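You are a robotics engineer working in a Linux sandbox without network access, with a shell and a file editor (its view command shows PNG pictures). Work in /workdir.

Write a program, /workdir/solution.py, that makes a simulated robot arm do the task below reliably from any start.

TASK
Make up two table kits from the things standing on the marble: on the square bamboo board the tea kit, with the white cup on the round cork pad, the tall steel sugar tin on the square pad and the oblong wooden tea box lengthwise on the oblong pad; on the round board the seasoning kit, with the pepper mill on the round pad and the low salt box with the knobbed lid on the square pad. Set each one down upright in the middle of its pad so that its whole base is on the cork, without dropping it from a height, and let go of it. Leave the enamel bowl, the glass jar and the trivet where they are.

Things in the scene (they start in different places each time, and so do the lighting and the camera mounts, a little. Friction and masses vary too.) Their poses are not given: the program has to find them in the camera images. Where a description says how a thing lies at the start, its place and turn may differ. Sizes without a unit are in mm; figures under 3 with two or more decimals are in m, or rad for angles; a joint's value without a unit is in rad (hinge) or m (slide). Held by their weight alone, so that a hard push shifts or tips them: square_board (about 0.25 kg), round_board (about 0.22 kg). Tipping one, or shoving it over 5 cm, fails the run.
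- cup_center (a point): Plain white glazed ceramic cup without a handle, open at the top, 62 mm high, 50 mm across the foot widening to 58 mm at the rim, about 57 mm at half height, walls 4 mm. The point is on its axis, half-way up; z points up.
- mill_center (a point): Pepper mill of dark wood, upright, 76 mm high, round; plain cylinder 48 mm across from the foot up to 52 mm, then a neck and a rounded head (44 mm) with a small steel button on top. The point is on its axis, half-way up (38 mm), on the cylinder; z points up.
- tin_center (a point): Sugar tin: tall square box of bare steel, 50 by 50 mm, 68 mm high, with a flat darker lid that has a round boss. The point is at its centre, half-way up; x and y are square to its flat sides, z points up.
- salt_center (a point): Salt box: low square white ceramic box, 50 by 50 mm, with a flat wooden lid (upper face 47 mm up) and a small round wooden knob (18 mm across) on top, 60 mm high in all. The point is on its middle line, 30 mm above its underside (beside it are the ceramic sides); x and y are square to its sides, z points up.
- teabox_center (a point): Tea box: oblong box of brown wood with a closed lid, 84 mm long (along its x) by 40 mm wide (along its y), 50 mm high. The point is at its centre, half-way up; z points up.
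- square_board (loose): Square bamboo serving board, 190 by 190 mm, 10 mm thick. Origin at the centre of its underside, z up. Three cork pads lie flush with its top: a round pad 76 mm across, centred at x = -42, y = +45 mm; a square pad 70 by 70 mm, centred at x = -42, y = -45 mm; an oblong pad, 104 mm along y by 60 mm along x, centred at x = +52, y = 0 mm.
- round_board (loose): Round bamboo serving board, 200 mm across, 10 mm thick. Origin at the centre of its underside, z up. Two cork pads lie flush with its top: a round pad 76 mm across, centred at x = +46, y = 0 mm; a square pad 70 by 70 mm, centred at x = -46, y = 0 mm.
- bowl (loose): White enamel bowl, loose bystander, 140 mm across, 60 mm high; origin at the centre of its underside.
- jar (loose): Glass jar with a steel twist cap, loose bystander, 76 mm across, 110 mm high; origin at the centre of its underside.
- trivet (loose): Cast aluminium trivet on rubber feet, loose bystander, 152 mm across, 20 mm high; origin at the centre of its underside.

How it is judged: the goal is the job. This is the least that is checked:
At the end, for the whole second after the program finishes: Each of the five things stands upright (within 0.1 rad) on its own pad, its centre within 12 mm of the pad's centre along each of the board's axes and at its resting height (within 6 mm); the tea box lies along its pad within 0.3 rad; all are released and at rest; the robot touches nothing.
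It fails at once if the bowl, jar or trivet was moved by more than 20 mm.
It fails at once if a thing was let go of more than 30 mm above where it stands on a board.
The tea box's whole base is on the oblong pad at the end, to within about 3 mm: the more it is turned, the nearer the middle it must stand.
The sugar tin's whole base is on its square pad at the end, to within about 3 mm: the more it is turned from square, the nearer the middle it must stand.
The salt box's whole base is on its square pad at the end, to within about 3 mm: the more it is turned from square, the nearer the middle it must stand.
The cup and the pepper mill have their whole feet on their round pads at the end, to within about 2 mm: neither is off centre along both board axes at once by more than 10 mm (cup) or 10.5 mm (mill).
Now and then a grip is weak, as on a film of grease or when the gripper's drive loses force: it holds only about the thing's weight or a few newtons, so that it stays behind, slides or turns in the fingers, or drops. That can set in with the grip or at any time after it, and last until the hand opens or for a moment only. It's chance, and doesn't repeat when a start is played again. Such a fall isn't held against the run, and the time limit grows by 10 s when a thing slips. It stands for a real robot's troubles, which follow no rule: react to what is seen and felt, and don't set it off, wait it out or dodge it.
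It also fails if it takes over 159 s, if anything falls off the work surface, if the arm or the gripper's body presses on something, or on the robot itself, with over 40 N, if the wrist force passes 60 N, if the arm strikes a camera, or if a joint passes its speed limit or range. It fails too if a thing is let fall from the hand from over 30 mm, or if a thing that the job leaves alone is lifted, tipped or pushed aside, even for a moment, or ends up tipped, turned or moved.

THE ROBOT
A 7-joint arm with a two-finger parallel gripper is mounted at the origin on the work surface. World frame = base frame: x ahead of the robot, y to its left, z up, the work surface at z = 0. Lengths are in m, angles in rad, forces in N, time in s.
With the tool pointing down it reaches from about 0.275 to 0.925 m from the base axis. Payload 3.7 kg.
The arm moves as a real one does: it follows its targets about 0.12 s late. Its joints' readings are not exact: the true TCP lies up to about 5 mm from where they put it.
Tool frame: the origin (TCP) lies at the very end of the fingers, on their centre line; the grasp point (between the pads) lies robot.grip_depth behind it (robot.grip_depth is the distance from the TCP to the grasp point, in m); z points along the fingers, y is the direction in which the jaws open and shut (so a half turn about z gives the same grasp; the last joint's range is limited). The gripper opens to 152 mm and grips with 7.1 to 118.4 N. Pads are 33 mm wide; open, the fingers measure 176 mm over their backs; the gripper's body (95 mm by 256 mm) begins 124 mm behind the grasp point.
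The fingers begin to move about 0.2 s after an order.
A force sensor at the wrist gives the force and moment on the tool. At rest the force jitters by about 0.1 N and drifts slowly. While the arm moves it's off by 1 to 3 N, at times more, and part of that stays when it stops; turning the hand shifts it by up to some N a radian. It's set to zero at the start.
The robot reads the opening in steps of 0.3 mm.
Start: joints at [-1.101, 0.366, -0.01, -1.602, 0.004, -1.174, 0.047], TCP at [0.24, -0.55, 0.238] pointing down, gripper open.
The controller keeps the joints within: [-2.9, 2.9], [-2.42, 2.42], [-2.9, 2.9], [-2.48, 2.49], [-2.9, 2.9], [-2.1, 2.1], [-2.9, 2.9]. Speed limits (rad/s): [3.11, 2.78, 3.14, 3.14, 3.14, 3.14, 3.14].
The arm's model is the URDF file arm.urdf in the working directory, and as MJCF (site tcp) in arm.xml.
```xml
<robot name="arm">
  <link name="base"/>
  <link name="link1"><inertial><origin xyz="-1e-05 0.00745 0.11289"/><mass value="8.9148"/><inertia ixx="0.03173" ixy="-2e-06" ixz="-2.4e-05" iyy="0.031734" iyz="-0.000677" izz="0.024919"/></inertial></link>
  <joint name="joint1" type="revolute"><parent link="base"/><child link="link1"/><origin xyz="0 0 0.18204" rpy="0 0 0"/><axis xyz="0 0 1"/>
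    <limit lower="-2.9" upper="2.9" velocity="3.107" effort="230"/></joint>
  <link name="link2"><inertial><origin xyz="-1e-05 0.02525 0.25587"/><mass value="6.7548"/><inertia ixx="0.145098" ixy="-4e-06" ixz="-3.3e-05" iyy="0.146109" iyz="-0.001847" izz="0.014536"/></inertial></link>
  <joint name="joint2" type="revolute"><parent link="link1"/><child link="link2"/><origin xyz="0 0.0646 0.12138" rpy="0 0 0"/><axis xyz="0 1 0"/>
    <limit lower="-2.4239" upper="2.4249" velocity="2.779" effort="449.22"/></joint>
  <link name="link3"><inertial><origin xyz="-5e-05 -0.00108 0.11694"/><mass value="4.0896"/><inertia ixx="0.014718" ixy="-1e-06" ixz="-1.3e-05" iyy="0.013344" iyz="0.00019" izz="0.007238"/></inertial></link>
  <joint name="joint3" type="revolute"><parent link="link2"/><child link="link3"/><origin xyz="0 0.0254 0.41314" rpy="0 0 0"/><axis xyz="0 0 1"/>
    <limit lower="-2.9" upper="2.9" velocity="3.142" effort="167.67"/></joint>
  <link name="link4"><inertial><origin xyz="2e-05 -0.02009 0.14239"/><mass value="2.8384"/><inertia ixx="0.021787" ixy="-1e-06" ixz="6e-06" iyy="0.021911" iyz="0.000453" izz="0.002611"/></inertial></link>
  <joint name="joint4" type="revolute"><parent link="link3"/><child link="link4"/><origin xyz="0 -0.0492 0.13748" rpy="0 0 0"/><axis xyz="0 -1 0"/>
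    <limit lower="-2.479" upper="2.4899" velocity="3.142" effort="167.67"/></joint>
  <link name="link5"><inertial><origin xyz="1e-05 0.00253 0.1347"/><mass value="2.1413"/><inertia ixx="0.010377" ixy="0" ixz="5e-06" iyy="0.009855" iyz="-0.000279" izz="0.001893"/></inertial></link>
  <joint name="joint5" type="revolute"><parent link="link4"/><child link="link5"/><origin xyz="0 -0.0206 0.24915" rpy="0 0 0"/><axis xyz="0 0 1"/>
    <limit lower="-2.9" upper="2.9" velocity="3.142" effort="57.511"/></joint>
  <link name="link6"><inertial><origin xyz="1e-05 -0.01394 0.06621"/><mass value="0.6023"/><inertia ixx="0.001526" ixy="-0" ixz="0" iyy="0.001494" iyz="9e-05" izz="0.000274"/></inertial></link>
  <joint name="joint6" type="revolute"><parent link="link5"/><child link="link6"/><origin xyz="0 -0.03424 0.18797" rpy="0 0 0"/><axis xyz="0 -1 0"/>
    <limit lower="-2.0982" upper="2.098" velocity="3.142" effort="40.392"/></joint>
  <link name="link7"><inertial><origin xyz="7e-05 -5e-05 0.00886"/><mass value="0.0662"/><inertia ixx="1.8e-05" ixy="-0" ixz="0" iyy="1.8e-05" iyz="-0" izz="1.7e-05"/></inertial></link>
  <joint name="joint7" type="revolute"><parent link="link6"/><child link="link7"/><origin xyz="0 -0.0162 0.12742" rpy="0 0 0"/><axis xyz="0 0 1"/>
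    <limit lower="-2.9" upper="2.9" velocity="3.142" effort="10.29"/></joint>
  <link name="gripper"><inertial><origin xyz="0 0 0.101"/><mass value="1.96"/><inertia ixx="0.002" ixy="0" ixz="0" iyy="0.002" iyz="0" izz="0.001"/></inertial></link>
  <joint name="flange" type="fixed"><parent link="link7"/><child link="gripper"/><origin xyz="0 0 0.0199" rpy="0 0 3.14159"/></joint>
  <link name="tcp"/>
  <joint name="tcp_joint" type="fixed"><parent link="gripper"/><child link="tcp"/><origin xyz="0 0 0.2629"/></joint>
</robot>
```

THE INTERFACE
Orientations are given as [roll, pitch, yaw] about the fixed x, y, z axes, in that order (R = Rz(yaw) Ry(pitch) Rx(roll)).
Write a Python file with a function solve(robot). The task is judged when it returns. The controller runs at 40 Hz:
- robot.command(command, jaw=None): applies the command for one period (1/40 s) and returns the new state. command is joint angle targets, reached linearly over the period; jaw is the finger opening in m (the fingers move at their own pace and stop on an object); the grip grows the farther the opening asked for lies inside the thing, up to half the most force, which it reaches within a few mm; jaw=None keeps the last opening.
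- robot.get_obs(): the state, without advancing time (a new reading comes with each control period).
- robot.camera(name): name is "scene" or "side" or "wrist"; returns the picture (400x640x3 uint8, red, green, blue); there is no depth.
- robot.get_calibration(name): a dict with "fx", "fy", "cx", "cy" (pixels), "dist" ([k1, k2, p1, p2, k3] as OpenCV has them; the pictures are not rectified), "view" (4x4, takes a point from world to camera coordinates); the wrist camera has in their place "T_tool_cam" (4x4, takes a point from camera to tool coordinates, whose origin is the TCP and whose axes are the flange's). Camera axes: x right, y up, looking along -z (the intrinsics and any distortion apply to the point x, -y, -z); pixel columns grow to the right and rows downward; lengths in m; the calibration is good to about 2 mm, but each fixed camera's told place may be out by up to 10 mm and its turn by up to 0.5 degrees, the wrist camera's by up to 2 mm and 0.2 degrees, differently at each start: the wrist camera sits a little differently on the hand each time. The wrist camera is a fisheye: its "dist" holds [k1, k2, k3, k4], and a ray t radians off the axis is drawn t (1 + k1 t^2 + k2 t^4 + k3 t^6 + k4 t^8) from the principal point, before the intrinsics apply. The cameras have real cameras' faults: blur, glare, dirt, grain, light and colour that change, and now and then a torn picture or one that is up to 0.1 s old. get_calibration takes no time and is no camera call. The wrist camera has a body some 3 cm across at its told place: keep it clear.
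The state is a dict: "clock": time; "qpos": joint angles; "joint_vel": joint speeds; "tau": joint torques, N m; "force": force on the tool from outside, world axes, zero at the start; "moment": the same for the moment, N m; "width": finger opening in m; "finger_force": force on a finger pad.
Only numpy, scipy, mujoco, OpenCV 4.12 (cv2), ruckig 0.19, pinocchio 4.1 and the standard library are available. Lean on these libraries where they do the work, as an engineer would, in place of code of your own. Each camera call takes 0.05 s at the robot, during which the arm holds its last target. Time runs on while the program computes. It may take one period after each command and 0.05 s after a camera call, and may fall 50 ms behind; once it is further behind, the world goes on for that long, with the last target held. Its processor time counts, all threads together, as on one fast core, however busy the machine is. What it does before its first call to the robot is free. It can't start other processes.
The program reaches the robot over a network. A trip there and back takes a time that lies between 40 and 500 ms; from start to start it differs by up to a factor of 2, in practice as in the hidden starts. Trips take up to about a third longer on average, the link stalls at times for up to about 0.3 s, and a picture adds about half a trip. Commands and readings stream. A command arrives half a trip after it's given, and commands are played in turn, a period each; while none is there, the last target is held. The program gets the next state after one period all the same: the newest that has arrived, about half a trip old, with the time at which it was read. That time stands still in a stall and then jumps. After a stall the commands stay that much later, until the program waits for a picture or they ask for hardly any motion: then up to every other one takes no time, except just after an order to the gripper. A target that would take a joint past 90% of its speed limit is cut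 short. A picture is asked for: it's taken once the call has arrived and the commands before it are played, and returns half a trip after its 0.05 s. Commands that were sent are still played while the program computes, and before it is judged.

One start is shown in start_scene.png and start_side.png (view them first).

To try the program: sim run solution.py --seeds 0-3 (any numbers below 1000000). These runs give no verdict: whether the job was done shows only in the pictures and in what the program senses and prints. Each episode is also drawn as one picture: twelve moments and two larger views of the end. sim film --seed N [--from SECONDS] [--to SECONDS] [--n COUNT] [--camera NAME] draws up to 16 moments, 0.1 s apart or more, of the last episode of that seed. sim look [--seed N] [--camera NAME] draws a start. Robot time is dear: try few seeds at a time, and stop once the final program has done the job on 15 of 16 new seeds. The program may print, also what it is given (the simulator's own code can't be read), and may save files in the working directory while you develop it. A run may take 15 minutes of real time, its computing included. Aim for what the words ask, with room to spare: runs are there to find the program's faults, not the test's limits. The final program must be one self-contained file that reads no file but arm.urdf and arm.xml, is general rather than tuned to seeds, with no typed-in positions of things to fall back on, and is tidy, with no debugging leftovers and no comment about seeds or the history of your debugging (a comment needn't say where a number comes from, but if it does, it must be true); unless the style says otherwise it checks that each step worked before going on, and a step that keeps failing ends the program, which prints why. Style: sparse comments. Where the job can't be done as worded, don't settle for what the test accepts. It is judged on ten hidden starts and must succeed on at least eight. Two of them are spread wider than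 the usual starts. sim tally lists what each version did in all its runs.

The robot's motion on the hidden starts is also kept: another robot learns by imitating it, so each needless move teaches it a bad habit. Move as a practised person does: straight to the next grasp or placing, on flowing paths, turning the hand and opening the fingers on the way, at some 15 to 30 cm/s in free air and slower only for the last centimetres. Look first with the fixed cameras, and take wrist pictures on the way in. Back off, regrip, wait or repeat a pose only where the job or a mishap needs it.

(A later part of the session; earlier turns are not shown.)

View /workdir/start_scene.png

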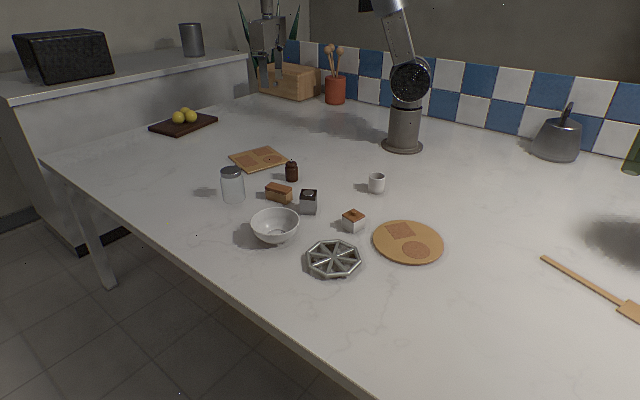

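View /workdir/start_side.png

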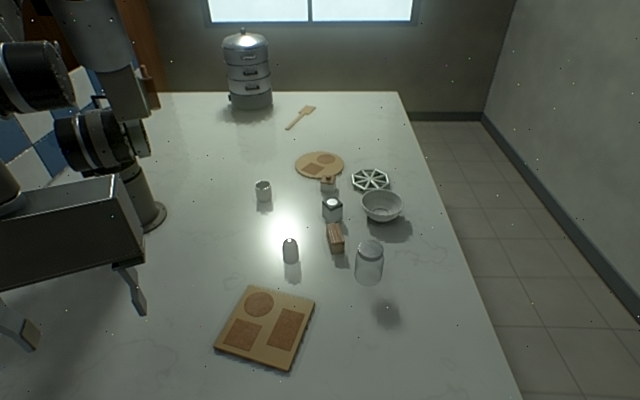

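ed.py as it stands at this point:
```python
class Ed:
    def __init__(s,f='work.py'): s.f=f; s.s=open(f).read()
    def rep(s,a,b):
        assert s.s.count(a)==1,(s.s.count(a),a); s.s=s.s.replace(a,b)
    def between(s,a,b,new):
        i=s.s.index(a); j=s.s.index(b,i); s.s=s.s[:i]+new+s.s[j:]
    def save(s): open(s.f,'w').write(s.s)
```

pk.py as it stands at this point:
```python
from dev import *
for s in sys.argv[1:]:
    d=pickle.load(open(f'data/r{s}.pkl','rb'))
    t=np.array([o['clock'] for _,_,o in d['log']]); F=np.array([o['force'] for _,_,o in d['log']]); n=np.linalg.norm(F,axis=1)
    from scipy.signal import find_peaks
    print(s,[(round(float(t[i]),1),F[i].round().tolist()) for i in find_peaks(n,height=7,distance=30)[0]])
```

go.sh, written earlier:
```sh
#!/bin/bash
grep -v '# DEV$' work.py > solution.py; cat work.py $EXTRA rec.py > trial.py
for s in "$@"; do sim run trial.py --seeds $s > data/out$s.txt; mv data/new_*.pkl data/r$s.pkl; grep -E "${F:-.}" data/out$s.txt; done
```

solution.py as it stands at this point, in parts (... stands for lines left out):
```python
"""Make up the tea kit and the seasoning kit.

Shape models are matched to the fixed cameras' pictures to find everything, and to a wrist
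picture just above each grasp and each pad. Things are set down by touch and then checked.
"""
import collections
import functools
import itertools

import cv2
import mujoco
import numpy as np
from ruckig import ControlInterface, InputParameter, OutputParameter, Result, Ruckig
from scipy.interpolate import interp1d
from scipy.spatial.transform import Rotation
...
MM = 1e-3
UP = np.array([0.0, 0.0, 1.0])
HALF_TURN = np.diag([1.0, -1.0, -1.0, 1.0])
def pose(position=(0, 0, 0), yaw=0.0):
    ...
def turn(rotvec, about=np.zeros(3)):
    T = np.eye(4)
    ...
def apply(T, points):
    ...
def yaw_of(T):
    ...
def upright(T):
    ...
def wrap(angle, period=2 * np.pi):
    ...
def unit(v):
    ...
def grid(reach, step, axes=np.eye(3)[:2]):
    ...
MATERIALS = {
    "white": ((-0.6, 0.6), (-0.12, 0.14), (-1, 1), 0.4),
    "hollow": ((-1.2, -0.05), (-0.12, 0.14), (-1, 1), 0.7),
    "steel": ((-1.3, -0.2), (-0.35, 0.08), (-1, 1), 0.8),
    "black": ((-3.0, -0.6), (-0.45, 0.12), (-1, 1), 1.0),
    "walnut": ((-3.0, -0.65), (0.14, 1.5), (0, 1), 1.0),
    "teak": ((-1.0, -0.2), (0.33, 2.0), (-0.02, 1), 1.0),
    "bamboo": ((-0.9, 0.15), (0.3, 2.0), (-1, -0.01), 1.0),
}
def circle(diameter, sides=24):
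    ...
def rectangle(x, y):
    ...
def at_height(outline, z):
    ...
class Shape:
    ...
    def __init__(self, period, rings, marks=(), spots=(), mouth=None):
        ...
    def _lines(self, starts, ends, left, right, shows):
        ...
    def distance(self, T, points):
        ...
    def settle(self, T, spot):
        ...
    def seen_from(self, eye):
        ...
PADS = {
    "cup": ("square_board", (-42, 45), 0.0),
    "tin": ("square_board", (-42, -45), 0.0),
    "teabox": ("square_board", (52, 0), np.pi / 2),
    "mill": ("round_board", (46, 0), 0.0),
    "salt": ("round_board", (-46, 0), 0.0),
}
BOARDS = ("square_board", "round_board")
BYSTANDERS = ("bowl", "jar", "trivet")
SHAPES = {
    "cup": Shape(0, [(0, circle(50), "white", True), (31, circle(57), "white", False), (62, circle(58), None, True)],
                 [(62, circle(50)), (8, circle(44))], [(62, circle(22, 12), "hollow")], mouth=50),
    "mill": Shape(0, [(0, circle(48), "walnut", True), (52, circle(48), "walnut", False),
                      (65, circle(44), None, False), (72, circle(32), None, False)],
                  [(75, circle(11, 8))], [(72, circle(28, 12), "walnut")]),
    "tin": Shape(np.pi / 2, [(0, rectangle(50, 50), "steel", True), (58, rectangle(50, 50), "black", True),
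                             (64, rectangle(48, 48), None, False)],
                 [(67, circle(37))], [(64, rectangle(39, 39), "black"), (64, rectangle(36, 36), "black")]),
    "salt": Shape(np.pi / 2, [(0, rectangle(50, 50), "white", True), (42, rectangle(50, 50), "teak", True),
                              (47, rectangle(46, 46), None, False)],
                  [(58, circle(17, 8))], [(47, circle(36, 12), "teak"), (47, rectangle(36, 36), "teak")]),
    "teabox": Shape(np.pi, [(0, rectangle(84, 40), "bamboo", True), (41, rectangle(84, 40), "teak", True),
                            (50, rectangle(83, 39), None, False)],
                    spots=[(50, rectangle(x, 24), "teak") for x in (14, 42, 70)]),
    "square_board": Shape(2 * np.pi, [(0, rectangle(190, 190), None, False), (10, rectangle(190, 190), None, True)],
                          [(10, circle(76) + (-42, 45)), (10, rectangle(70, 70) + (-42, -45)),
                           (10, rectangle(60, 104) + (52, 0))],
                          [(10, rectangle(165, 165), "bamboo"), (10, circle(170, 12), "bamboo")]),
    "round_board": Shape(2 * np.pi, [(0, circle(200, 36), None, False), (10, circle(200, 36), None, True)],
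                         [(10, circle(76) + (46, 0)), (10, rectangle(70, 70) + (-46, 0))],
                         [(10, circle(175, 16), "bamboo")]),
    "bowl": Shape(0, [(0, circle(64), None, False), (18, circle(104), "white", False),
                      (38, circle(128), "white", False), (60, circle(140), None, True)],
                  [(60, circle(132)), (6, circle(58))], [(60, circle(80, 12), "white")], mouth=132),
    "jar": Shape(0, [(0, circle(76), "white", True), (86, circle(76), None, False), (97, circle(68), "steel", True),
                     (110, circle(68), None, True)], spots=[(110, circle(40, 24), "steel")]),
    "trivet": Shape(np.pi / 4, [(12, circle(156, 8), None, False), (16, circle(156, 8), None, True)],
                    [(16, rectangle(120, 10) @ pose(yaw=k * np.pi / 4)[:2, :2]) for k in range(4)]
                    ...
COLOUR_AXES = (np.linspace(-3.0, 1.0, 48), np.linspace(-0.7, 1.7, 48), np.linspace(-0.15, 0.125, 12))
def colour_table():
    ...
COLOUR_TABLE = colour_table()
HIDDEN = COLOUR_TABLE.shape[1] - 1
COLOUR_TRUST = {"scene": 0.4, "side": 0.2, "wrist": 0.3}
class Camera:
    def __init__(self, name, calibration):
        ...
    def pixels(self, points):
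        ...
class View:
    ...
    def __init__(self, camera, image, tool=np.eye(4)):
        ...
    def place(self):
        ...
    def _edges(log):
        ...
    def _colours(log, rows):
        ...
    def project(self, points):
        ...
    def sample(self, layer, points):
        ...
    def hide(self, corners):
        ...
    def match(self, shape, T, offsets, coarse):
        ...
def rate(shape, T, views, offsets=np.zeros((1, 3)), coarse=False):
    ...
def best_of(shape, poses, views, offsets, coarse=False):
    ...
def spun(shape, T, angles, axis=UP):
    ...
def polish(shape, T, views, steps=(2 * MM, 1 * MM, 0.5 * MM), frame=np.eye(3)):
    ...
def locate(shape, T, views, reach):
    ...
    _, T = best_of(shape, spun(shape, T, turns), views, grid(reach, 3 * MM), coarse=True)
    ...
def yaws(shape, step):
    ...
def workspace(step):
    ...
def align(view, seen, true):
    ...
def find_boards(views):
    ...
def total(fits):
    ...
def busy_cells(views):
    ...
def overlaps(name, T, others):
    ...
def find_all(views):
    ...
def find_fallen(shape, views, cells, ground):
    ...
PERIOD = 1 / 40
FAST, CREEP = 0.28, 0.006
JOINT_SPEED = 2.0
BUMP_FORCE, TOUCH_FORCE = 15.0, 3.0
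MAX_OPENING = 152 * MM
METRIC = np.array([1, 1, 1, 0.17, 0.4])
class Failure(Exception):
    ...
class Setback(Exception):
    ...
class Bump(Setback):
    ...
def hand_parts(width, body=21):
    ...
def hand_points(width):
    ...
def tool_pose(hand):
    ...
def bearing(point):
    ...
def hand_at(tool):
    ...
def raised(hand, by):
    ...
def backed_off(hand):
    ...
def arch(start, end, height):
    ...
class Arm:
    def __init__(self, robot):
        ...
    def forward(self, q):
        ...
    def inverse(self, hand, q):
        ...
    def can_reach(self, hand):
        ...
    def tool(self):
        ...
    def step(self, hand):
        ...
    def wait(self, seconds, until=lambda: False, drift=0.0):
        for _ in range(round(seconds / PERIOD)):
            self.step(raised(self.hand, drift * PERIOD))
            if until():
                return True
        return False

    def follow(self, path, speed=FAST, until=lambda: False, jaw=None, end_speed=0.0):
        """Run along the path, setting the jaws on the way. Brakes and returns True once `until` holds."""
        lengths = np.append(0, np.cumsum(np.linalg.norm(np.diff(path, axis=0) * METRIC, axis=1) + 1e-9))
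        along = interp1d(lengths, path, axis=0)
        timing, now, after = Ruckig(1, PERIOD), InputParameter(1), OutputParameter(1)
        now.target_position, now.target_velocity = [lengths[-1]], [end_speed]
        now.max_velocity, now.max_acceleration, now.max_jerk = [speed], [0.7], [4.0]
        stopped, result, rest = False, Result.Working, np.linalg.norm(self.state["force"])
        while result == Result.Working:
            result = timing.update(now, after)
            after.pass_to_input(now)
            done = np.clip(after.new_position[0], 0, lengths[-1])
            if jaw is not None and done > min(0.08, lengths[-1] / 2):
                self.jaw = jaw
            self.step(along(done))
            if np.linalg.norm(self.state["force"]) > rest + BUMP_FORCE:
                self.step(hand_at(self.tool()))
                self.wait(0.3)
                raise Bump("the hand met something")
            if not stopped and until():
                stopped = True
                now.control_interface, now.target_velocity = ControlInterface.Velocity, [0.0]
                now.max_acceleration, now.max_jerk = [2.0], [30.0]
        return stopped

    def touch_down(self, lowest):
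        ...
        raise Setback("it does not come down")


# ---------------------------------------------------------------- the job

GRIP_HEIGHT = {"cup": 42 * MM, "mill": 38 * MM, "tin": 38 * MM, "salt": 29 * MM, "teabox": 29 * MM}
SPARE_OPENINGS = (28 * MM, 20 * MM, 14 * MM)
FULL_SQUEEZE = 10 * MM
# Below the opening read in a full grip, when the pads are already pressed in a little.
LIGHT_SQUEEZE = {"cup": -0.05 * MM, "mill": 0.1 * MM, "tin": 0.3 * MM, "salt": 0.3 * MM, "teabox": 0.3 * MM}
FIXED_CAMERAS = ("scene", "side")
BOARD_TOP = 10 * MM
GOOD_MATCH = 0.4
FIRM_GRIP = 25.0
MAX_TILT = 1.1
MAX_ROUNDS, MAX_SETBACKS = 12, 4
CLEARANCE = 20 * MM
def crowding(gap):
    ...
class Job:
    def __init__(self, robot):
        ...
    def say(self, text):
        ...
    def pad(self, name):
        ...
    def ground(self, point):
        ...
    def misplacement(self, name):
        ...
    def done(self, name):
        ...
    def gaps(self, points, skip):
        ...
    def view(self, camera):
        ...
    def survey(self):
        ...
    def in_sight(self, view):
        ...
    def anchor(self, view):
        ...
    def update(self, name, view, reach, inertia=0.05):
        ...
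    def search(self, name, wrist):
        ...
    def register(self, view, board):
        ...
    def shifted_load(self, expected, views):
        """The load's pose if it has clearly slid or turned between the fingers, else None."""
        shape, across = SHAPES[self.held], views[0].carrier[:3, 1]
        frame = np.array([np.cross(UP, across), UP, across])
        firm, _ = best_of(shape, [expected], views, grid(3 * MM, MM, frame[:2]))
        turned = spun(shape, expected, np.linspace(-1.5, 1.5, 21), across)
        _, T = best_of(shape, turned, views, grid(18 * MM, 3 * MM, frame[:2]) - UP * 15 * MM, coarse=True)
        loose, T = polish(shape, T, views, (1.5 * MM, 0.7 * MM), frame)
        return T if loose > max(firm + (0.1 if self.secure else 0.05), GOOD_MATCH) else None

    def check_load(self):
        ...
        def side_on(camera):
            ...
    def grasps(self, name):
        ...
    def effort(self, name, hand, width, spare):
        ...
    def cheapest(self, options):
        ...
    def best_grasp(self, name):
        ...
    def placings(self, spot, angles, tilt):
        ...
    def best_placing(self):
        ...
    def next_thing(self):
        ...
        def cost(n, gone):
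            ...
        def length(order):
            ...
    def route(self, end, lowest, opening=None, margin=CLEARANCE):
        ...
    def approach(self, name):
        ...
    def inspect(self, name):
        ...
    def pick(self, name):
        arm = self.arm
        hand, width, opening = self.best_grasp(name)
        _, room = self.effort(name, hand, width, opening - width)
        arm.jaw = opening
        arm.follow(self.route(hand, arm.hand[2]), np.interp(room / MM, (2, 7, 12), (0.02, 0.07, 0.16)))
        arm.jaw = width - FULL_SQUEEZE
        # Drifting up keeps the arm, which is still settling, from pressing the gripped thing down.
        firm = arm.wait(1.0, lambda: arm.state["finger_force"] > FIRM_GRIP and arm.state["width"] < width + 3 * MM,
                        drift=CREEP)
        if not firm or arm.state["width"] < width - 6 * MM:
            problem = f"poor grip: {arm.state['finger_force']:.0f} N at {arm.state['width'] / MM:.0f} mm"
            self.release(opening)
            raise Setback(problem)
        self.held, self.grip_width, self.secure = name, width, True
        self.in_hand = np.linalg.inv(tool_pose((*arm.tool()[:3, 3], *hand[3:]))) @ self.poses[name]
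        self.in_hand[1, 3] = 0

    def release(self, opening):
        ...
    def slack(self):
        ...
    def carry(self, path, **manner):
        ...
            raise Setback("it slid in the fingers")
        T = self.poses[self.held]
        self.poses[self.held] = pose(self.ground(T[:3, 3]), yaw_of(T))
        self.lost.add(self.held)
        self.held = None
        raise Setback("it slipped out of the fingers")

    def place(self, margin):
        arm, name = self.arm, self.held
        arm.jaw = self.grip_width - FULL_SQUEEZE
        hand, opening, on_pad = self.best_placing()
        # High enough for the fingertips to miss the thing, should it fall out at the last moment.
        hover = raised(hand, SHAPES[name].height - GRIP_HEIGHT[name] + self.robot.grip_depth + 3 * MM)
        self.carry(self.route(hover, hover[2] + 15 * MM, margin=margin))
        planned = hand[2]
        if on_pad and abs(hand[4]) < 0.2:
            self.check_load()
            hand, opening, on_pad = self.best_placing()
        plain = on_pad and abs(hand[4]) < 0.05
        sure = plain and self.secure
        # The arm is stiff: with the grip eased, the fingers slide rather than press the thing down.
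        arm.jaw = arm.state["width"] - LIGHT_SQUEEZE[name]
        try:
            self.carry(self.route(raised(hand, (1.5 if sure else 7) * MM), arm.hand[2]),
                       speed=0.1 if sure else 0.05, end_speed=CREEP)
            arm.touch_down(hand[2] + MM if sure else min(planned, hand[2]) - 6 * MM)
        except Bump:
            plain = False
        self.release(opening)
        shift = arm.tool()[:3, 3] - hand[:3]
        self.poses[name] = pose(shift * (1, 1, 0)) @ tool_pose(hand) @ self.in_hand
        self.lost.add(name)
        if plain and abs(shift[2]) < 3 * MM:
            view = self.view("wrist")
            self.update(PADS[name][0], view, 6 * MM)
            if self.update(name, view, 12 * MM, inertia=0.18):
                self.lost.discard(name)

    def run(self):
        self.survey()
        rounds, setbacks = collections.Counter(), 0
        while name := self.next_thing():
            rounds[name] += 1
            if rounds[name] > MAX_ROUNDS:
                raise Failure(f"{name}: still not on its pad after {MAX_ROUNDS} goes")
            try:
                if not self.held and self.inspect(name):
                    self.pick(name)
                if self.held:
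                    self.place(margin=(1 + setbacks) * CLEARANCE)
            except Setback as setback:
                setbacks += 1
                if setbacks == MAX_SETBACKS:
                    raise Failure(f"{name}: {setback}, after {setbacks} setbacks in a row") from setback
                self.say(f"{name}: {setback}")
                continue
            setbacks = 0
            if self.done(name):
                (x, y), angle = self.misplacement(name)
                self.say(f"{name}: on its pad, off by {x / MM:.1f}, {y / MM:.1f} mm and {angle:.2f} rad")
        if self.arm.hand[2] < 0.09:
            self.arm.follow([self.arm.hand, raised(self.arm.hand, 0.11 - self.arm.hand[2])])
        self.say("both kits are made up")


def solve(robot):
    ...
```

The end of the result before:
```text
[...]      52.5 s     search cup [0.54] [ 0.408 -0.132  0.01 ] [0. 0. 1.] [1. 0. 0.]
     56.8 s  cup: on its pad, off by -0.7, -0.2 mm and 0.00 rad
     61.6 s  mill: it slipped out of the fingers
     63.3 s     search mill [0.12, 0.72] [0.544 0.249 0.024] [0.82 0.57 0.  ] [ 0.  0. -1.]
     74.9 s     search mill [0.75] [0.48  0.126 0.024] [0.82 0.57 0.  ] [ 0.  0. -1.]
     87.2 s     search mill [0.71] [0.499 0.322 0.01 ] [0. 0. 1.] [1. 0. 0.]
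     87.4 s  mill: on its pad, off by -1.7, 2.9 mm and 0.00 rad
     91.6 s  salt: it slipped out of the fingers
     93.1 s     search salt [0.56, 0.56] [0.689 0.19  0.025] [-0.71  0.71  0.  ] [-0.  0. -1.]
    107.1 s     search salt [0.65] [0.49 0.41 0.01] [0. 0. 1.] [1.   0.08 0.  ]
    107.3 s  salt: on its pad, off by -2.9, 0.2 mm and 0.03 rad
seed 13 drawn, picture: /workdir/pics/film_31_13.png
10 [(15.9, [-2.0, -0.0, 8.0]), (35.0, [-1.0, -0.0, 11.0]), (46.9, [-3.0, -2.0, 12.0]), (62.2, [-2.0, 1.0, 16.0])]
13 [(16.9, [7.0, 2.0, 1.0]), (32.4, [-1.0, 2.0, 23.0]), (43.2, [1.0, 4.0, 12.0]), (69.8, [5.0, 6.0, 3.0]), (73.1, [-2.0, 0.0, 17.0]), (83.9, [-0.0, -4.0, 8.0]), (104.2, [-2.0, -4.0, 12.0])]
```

```bash
cd /workdir; python3 - <<'E' || exit
from ed import Ed
e=Ed()
e.rep('''    def follow(self, path, speed=FAST, until=lambda: False, jaw=None, end_speed=0.0):
        """Run along the path, setting the jaws on the way. Brakes and returns True once `until` holds."""
''','''    def follow(self, path, speed=FAST, end_speed=0.0, jaw=None, jaw_within=None, until=lambda: False):
        """Run along the path. Brakes and returns True once `until` holds.

        The jaws are set on the way: once clear of the start, or else `jaw_within` of the end.
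        """
''')
e.rep('''        timing, now, after =''','''        jaw_from = lengths[-1] - jaw_within if jaw_within else min(0.08, lengths[-1] / 2)
        timing, now, after =''')
e.rep("done > min(0.08, lengths[-1] / 2):","done > jaw_from:")
e.between("FULL_SQUEEZE = 10","FIXED_CAMERAS = (",'''FULL_SQUEEZE, LIGHT_SQUEEZE = 10 * MM, 0.45 * MM
# How far the pads sink in, per newton of grip.
PAD_GIVE = {"cup": 8e-6, "mill": 6e-6, "tin": 2.5e-6, "salt": 2.5e-6, "teabox": 2.5e-6}
''')
e.rep('''        arm.jaw = arm.state["width"] - LIGHT_SQUEEZE[name]
''','''        eased = arm.state["width"] + PAD_GIVE[name] * arm.state["finger_force"] - LIGHT_SQUEEZE * (1 + retry / 4)
''')
e.rep("else 0.05, end_speed=CREEP)","else 0.05, end_speed=CREEP, jaw=eased, jaw_within=(31 if sure else 25) * MM)")
e.rep('''            self.carry(self.route(raised(hand, (1.5 if sure else 7) * MM), arm.hand[2]),
                       speed=0.1 if sure else 0.05, end_speed=CREEP, jaw=eased, jaw_within=(31 if sure else 25) * MM)''','''            self.carry(self.route(raised(hand, creep_from), arm.hand[2]), speed=speed, end_speed=CREEP,
                       jaw=eased, jaw_within=32 * MM - creep_from)''')
e.rep('''        sure = plain and self.secure
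''','''        sure = plain and self.secure
        speed, creep_from = (0.1, 1.5 * MM) if sure else (0.05, 7 * MM)
''')
e.rep("def place(self, margin):","def place(self, retry):")
e.rep("15 * MM, margin=margin))","15 * MM, margin=(1 + retry) * CLEARANCE))")
e.rep("self.place(margin=(1 + setbacks) * CLEARANCE)","self.place(retry)")
e.rep('''            try:
                if not self.held and self.inspect''','''            retry = setbacks if self.held else 0
            try:
                if not self.held and self.inspect''')
e.rep("firm = arm.wait(1.0,","firm = arm.wait(1.3,")
e.rep('''        return T if loose > max(''','''        along, rise, _ = frame @ (apply(T, shape.centre) - apply(expected, shape.centre))
        moved = rise < -5 * MM or abs(along) > 6 * MM or T[:3, 2] @ expected[:3, 2] < np.cos(0.15)
        return T if moved and loose > max(''')
e.rep("Things are set down by touch and then checked.","""Each step is checked, and a thing that slips out is
looked for, stood up if need be, and taken again.""")
e.save()
E
cat > epi.py <<'E'


_run = Job.run
def _r(self):
    _run(self)
    for b in sorted(BOARDS, key=lambda b: np.linalg.norm(self.poses[b][:2, 3] - self.arm.hand[:2])):
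        y = self.arm.hand[3]; h = np.array([*(self.poses[b][:2, 3] - .077 * np.array([np.cos(y), np.sin(y)])), .135, y, 0])
        self.arm.follow(arch(self.arm.hand, h, .14), jaw=.15); self.arm.wait(.3); v = self.view("wrist")
        self.poses[b] = locate(SHAPES[b], self.poses[b], [v], .015)[1]
        for n in PADS:
            if PADS[n][0] == b:
                s, self.poses[n] = locate(SHAPES[n], self.poses[n], [v], .015); o, a = self.misplacement(n)
                print(f"   FINAL: {n} {s:.2f} {(o / MM).round(1)} {a:.2f}")
Job.run = _r
E
export F='seed|peaks|:|search|Error|line'; EXTRA=epi.py ./go.sh 50 51 45 21; python3 pk.py 50 51 45 21; python3 dyn2.py 50 51 45 21
```

```text
seed 50: ran (47.45 s, 2.25 s of it while the program computed)
  peaks (forces smoothed over 0.04 s; joint_speed as a share of its limit): {'wrist_N': 5.08, 'joint_speed': 0.32}
  printed:
      9.6 s  salt: on its pad, off by 2.2, -2.4 mm and 0.01 rad
     17.3 s  teabox: on its pad, off by 1.2, -3.5 mm and -0.02 rad
     25.2 s  mill: on its pad, off by -1.9, -0.4 mm and 0.00 rad
     32.8 s  cup: on its pad, off by 4.0, 0.0 mm and 0.00 rad
     40.0 s  tin: on its pad, off by -1.4, 2.3 mm and 0.01 rad
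       FINAL: cup 0.91 [4.7 3. ] 0.00
       FINAL: tin 0.93 [0.  3.3] -0.04
       FINAL: teabox 0.72 [-1.2 -5.5] -0.09
       FINAL: mill 0.87 [0.1 2.3] 0.00
       FINAL: salt 0.64 [-1.2 -4.8] -0.01
seed 50 drawn, picture: /workdir/pics/film_32_50.png
seed 51: ran (45.18 s, 1.77 s of it while the program computed)
  peaks (forces smoothed over 0.04 s; joint_speed as a share of its limit): {'wrist_N': 4.84, 'joint_speed': 0.43}
  printed:
      9.5 s  tin: on its pad, off by -0.9, -1.2 mm and -0.00 rad
     15.8 s  cup: on its pad, off by -2.1, 0.2 mm and 0.00 rad
     23.0 s  teabox: on its pad, off by -0.7, 1.3 mm and 0.00 rad
     30.7 s  mill: on its pad, off by -0.6, -2.3 mm and 0.00 rad
     38.0 s  salt: on its pad, off by -1.8, 2.8 mm and -0.03 rad
       FINAL: mill 0.78 [-0.5 -4.7] 0.00
       FINAL: salt 0.88 [-1.4  4.2] -0.06
       FINAL: cup 0.93 [-2.2  1.1] 0.00
       FINAL: tin 0.99 [-3.1 -0.2] -0.04
       FINAL: teabox 0.81 [-4.4  1.5] -0.01
seed 51 drawn, picture: /workdir/pics/film_33_51.png
seed 45: ran (44.43 s, 1.57 s of it while the program computed)
  peaks (forces smoothed over 0.04 s; joint_speed as a share of its limit): {'wrist_N': 5.7, 'joint_speed': 0.27}
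  printed:
      9.5 s  salt: on its pad, off by 1.7, -0.1 mm and -0.00 rad
     16.9 s  cup: on its pad, off by 0.4, -4.5 mm and 0.00 rad
     22.8 s  tin: on its pad, off by -0.1, 2.0 mm and -0.01 rad
     30.3 s  mill: on its pad, off by 0.8, -3.7 mm and 0.00 rad
     37.4 s  teabox: on its pad, off by 0.9, 2.0 mm and 0.01 rad
       FINAL: cup 0.99 [ 1.2 -1.3] 0.00
       FINAL: tin 0.97 [0.6 3.5] 0.01
       FINAL: teabox 0.76 [ 3.7 -7.5] 0.04
       FINAL: mill 0.92 [0.7 0. ] 0.00
       FINAL: salt 0.70 [-1.3 -3.5] 0.02
seed 45 drawn, picture: /workdir/pics/film_34_45.png
seed 21: ran (49.24 s, 2.3 s of it while the program computed)
  peaks (forces smoothed over 0.04 s; joint_speed as a share of its limit): {'wrist_N': 5.1, 'joint_speed': 0.29}
  printed:
      9.9 s  mill: on its pad, off by 2.0, -0.8 mm and 0.00 rad
     17.5 s  teabox: on its pad, off by 0.3, -0.1 mm and 0.01 rad
     24.6 s  salt: on its pad, off by 1.3, -0.6 mm and 0.02 rad
     28.5 s  cup: it slipped out of the fingers
     29.9 s     search cup [0.52] [ 0.455 -0.089  0.   ] [0. 0. 1.] [-1.  0.  0.]
     35.7 s  cup: on its pad, off by -0.7, -0.3 mm and 0.00 rad
     42.5 s  tin: on its pad, off by 1.6, 0.8 mm and -0.03 rad
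       FINAL: cup 0.75 [-1.7 -1.2] 0.00
       FINAL: tin 0.98 [-0.4  0.2] -0.01
       FINAL: teabox 0.56 [-0.3 -0.8] -0.01
       FINAL: mill 0.90 [-1.8  1. ] 0.00
       FINAL: salt 0.62 [ 0.9 -1. ] 0.05
seed 21 drawn, picture: /workdir/pics/film_35_21.png
50 []
51 []
45 []
21 [(21.0, [4.0, 5.0, 3.0])]
[[ 1.34 -1.23  1.18  1.08 -1.31  2.1   1.34  1.46  1.66 -1.14 -1.15  2.14  5.03 -1.1   1.26  3.59  4.4  -1.41]
 [-0.73 -0.84 -0.5  -0.57 -0.58 -1.28  1.21  0.38 -0.4  -0.49 -0.29  0.67 -1.02 -0.5  -0.33 -0.36 -4.21 -0.62]
 [ 0.44  0.46  0.47  0.49  0.51  0.53  0.56  0.56  0.57  0.58  0.59  0.6   0.61  0.64  0.66  0.68  0.7   0.72]]
```

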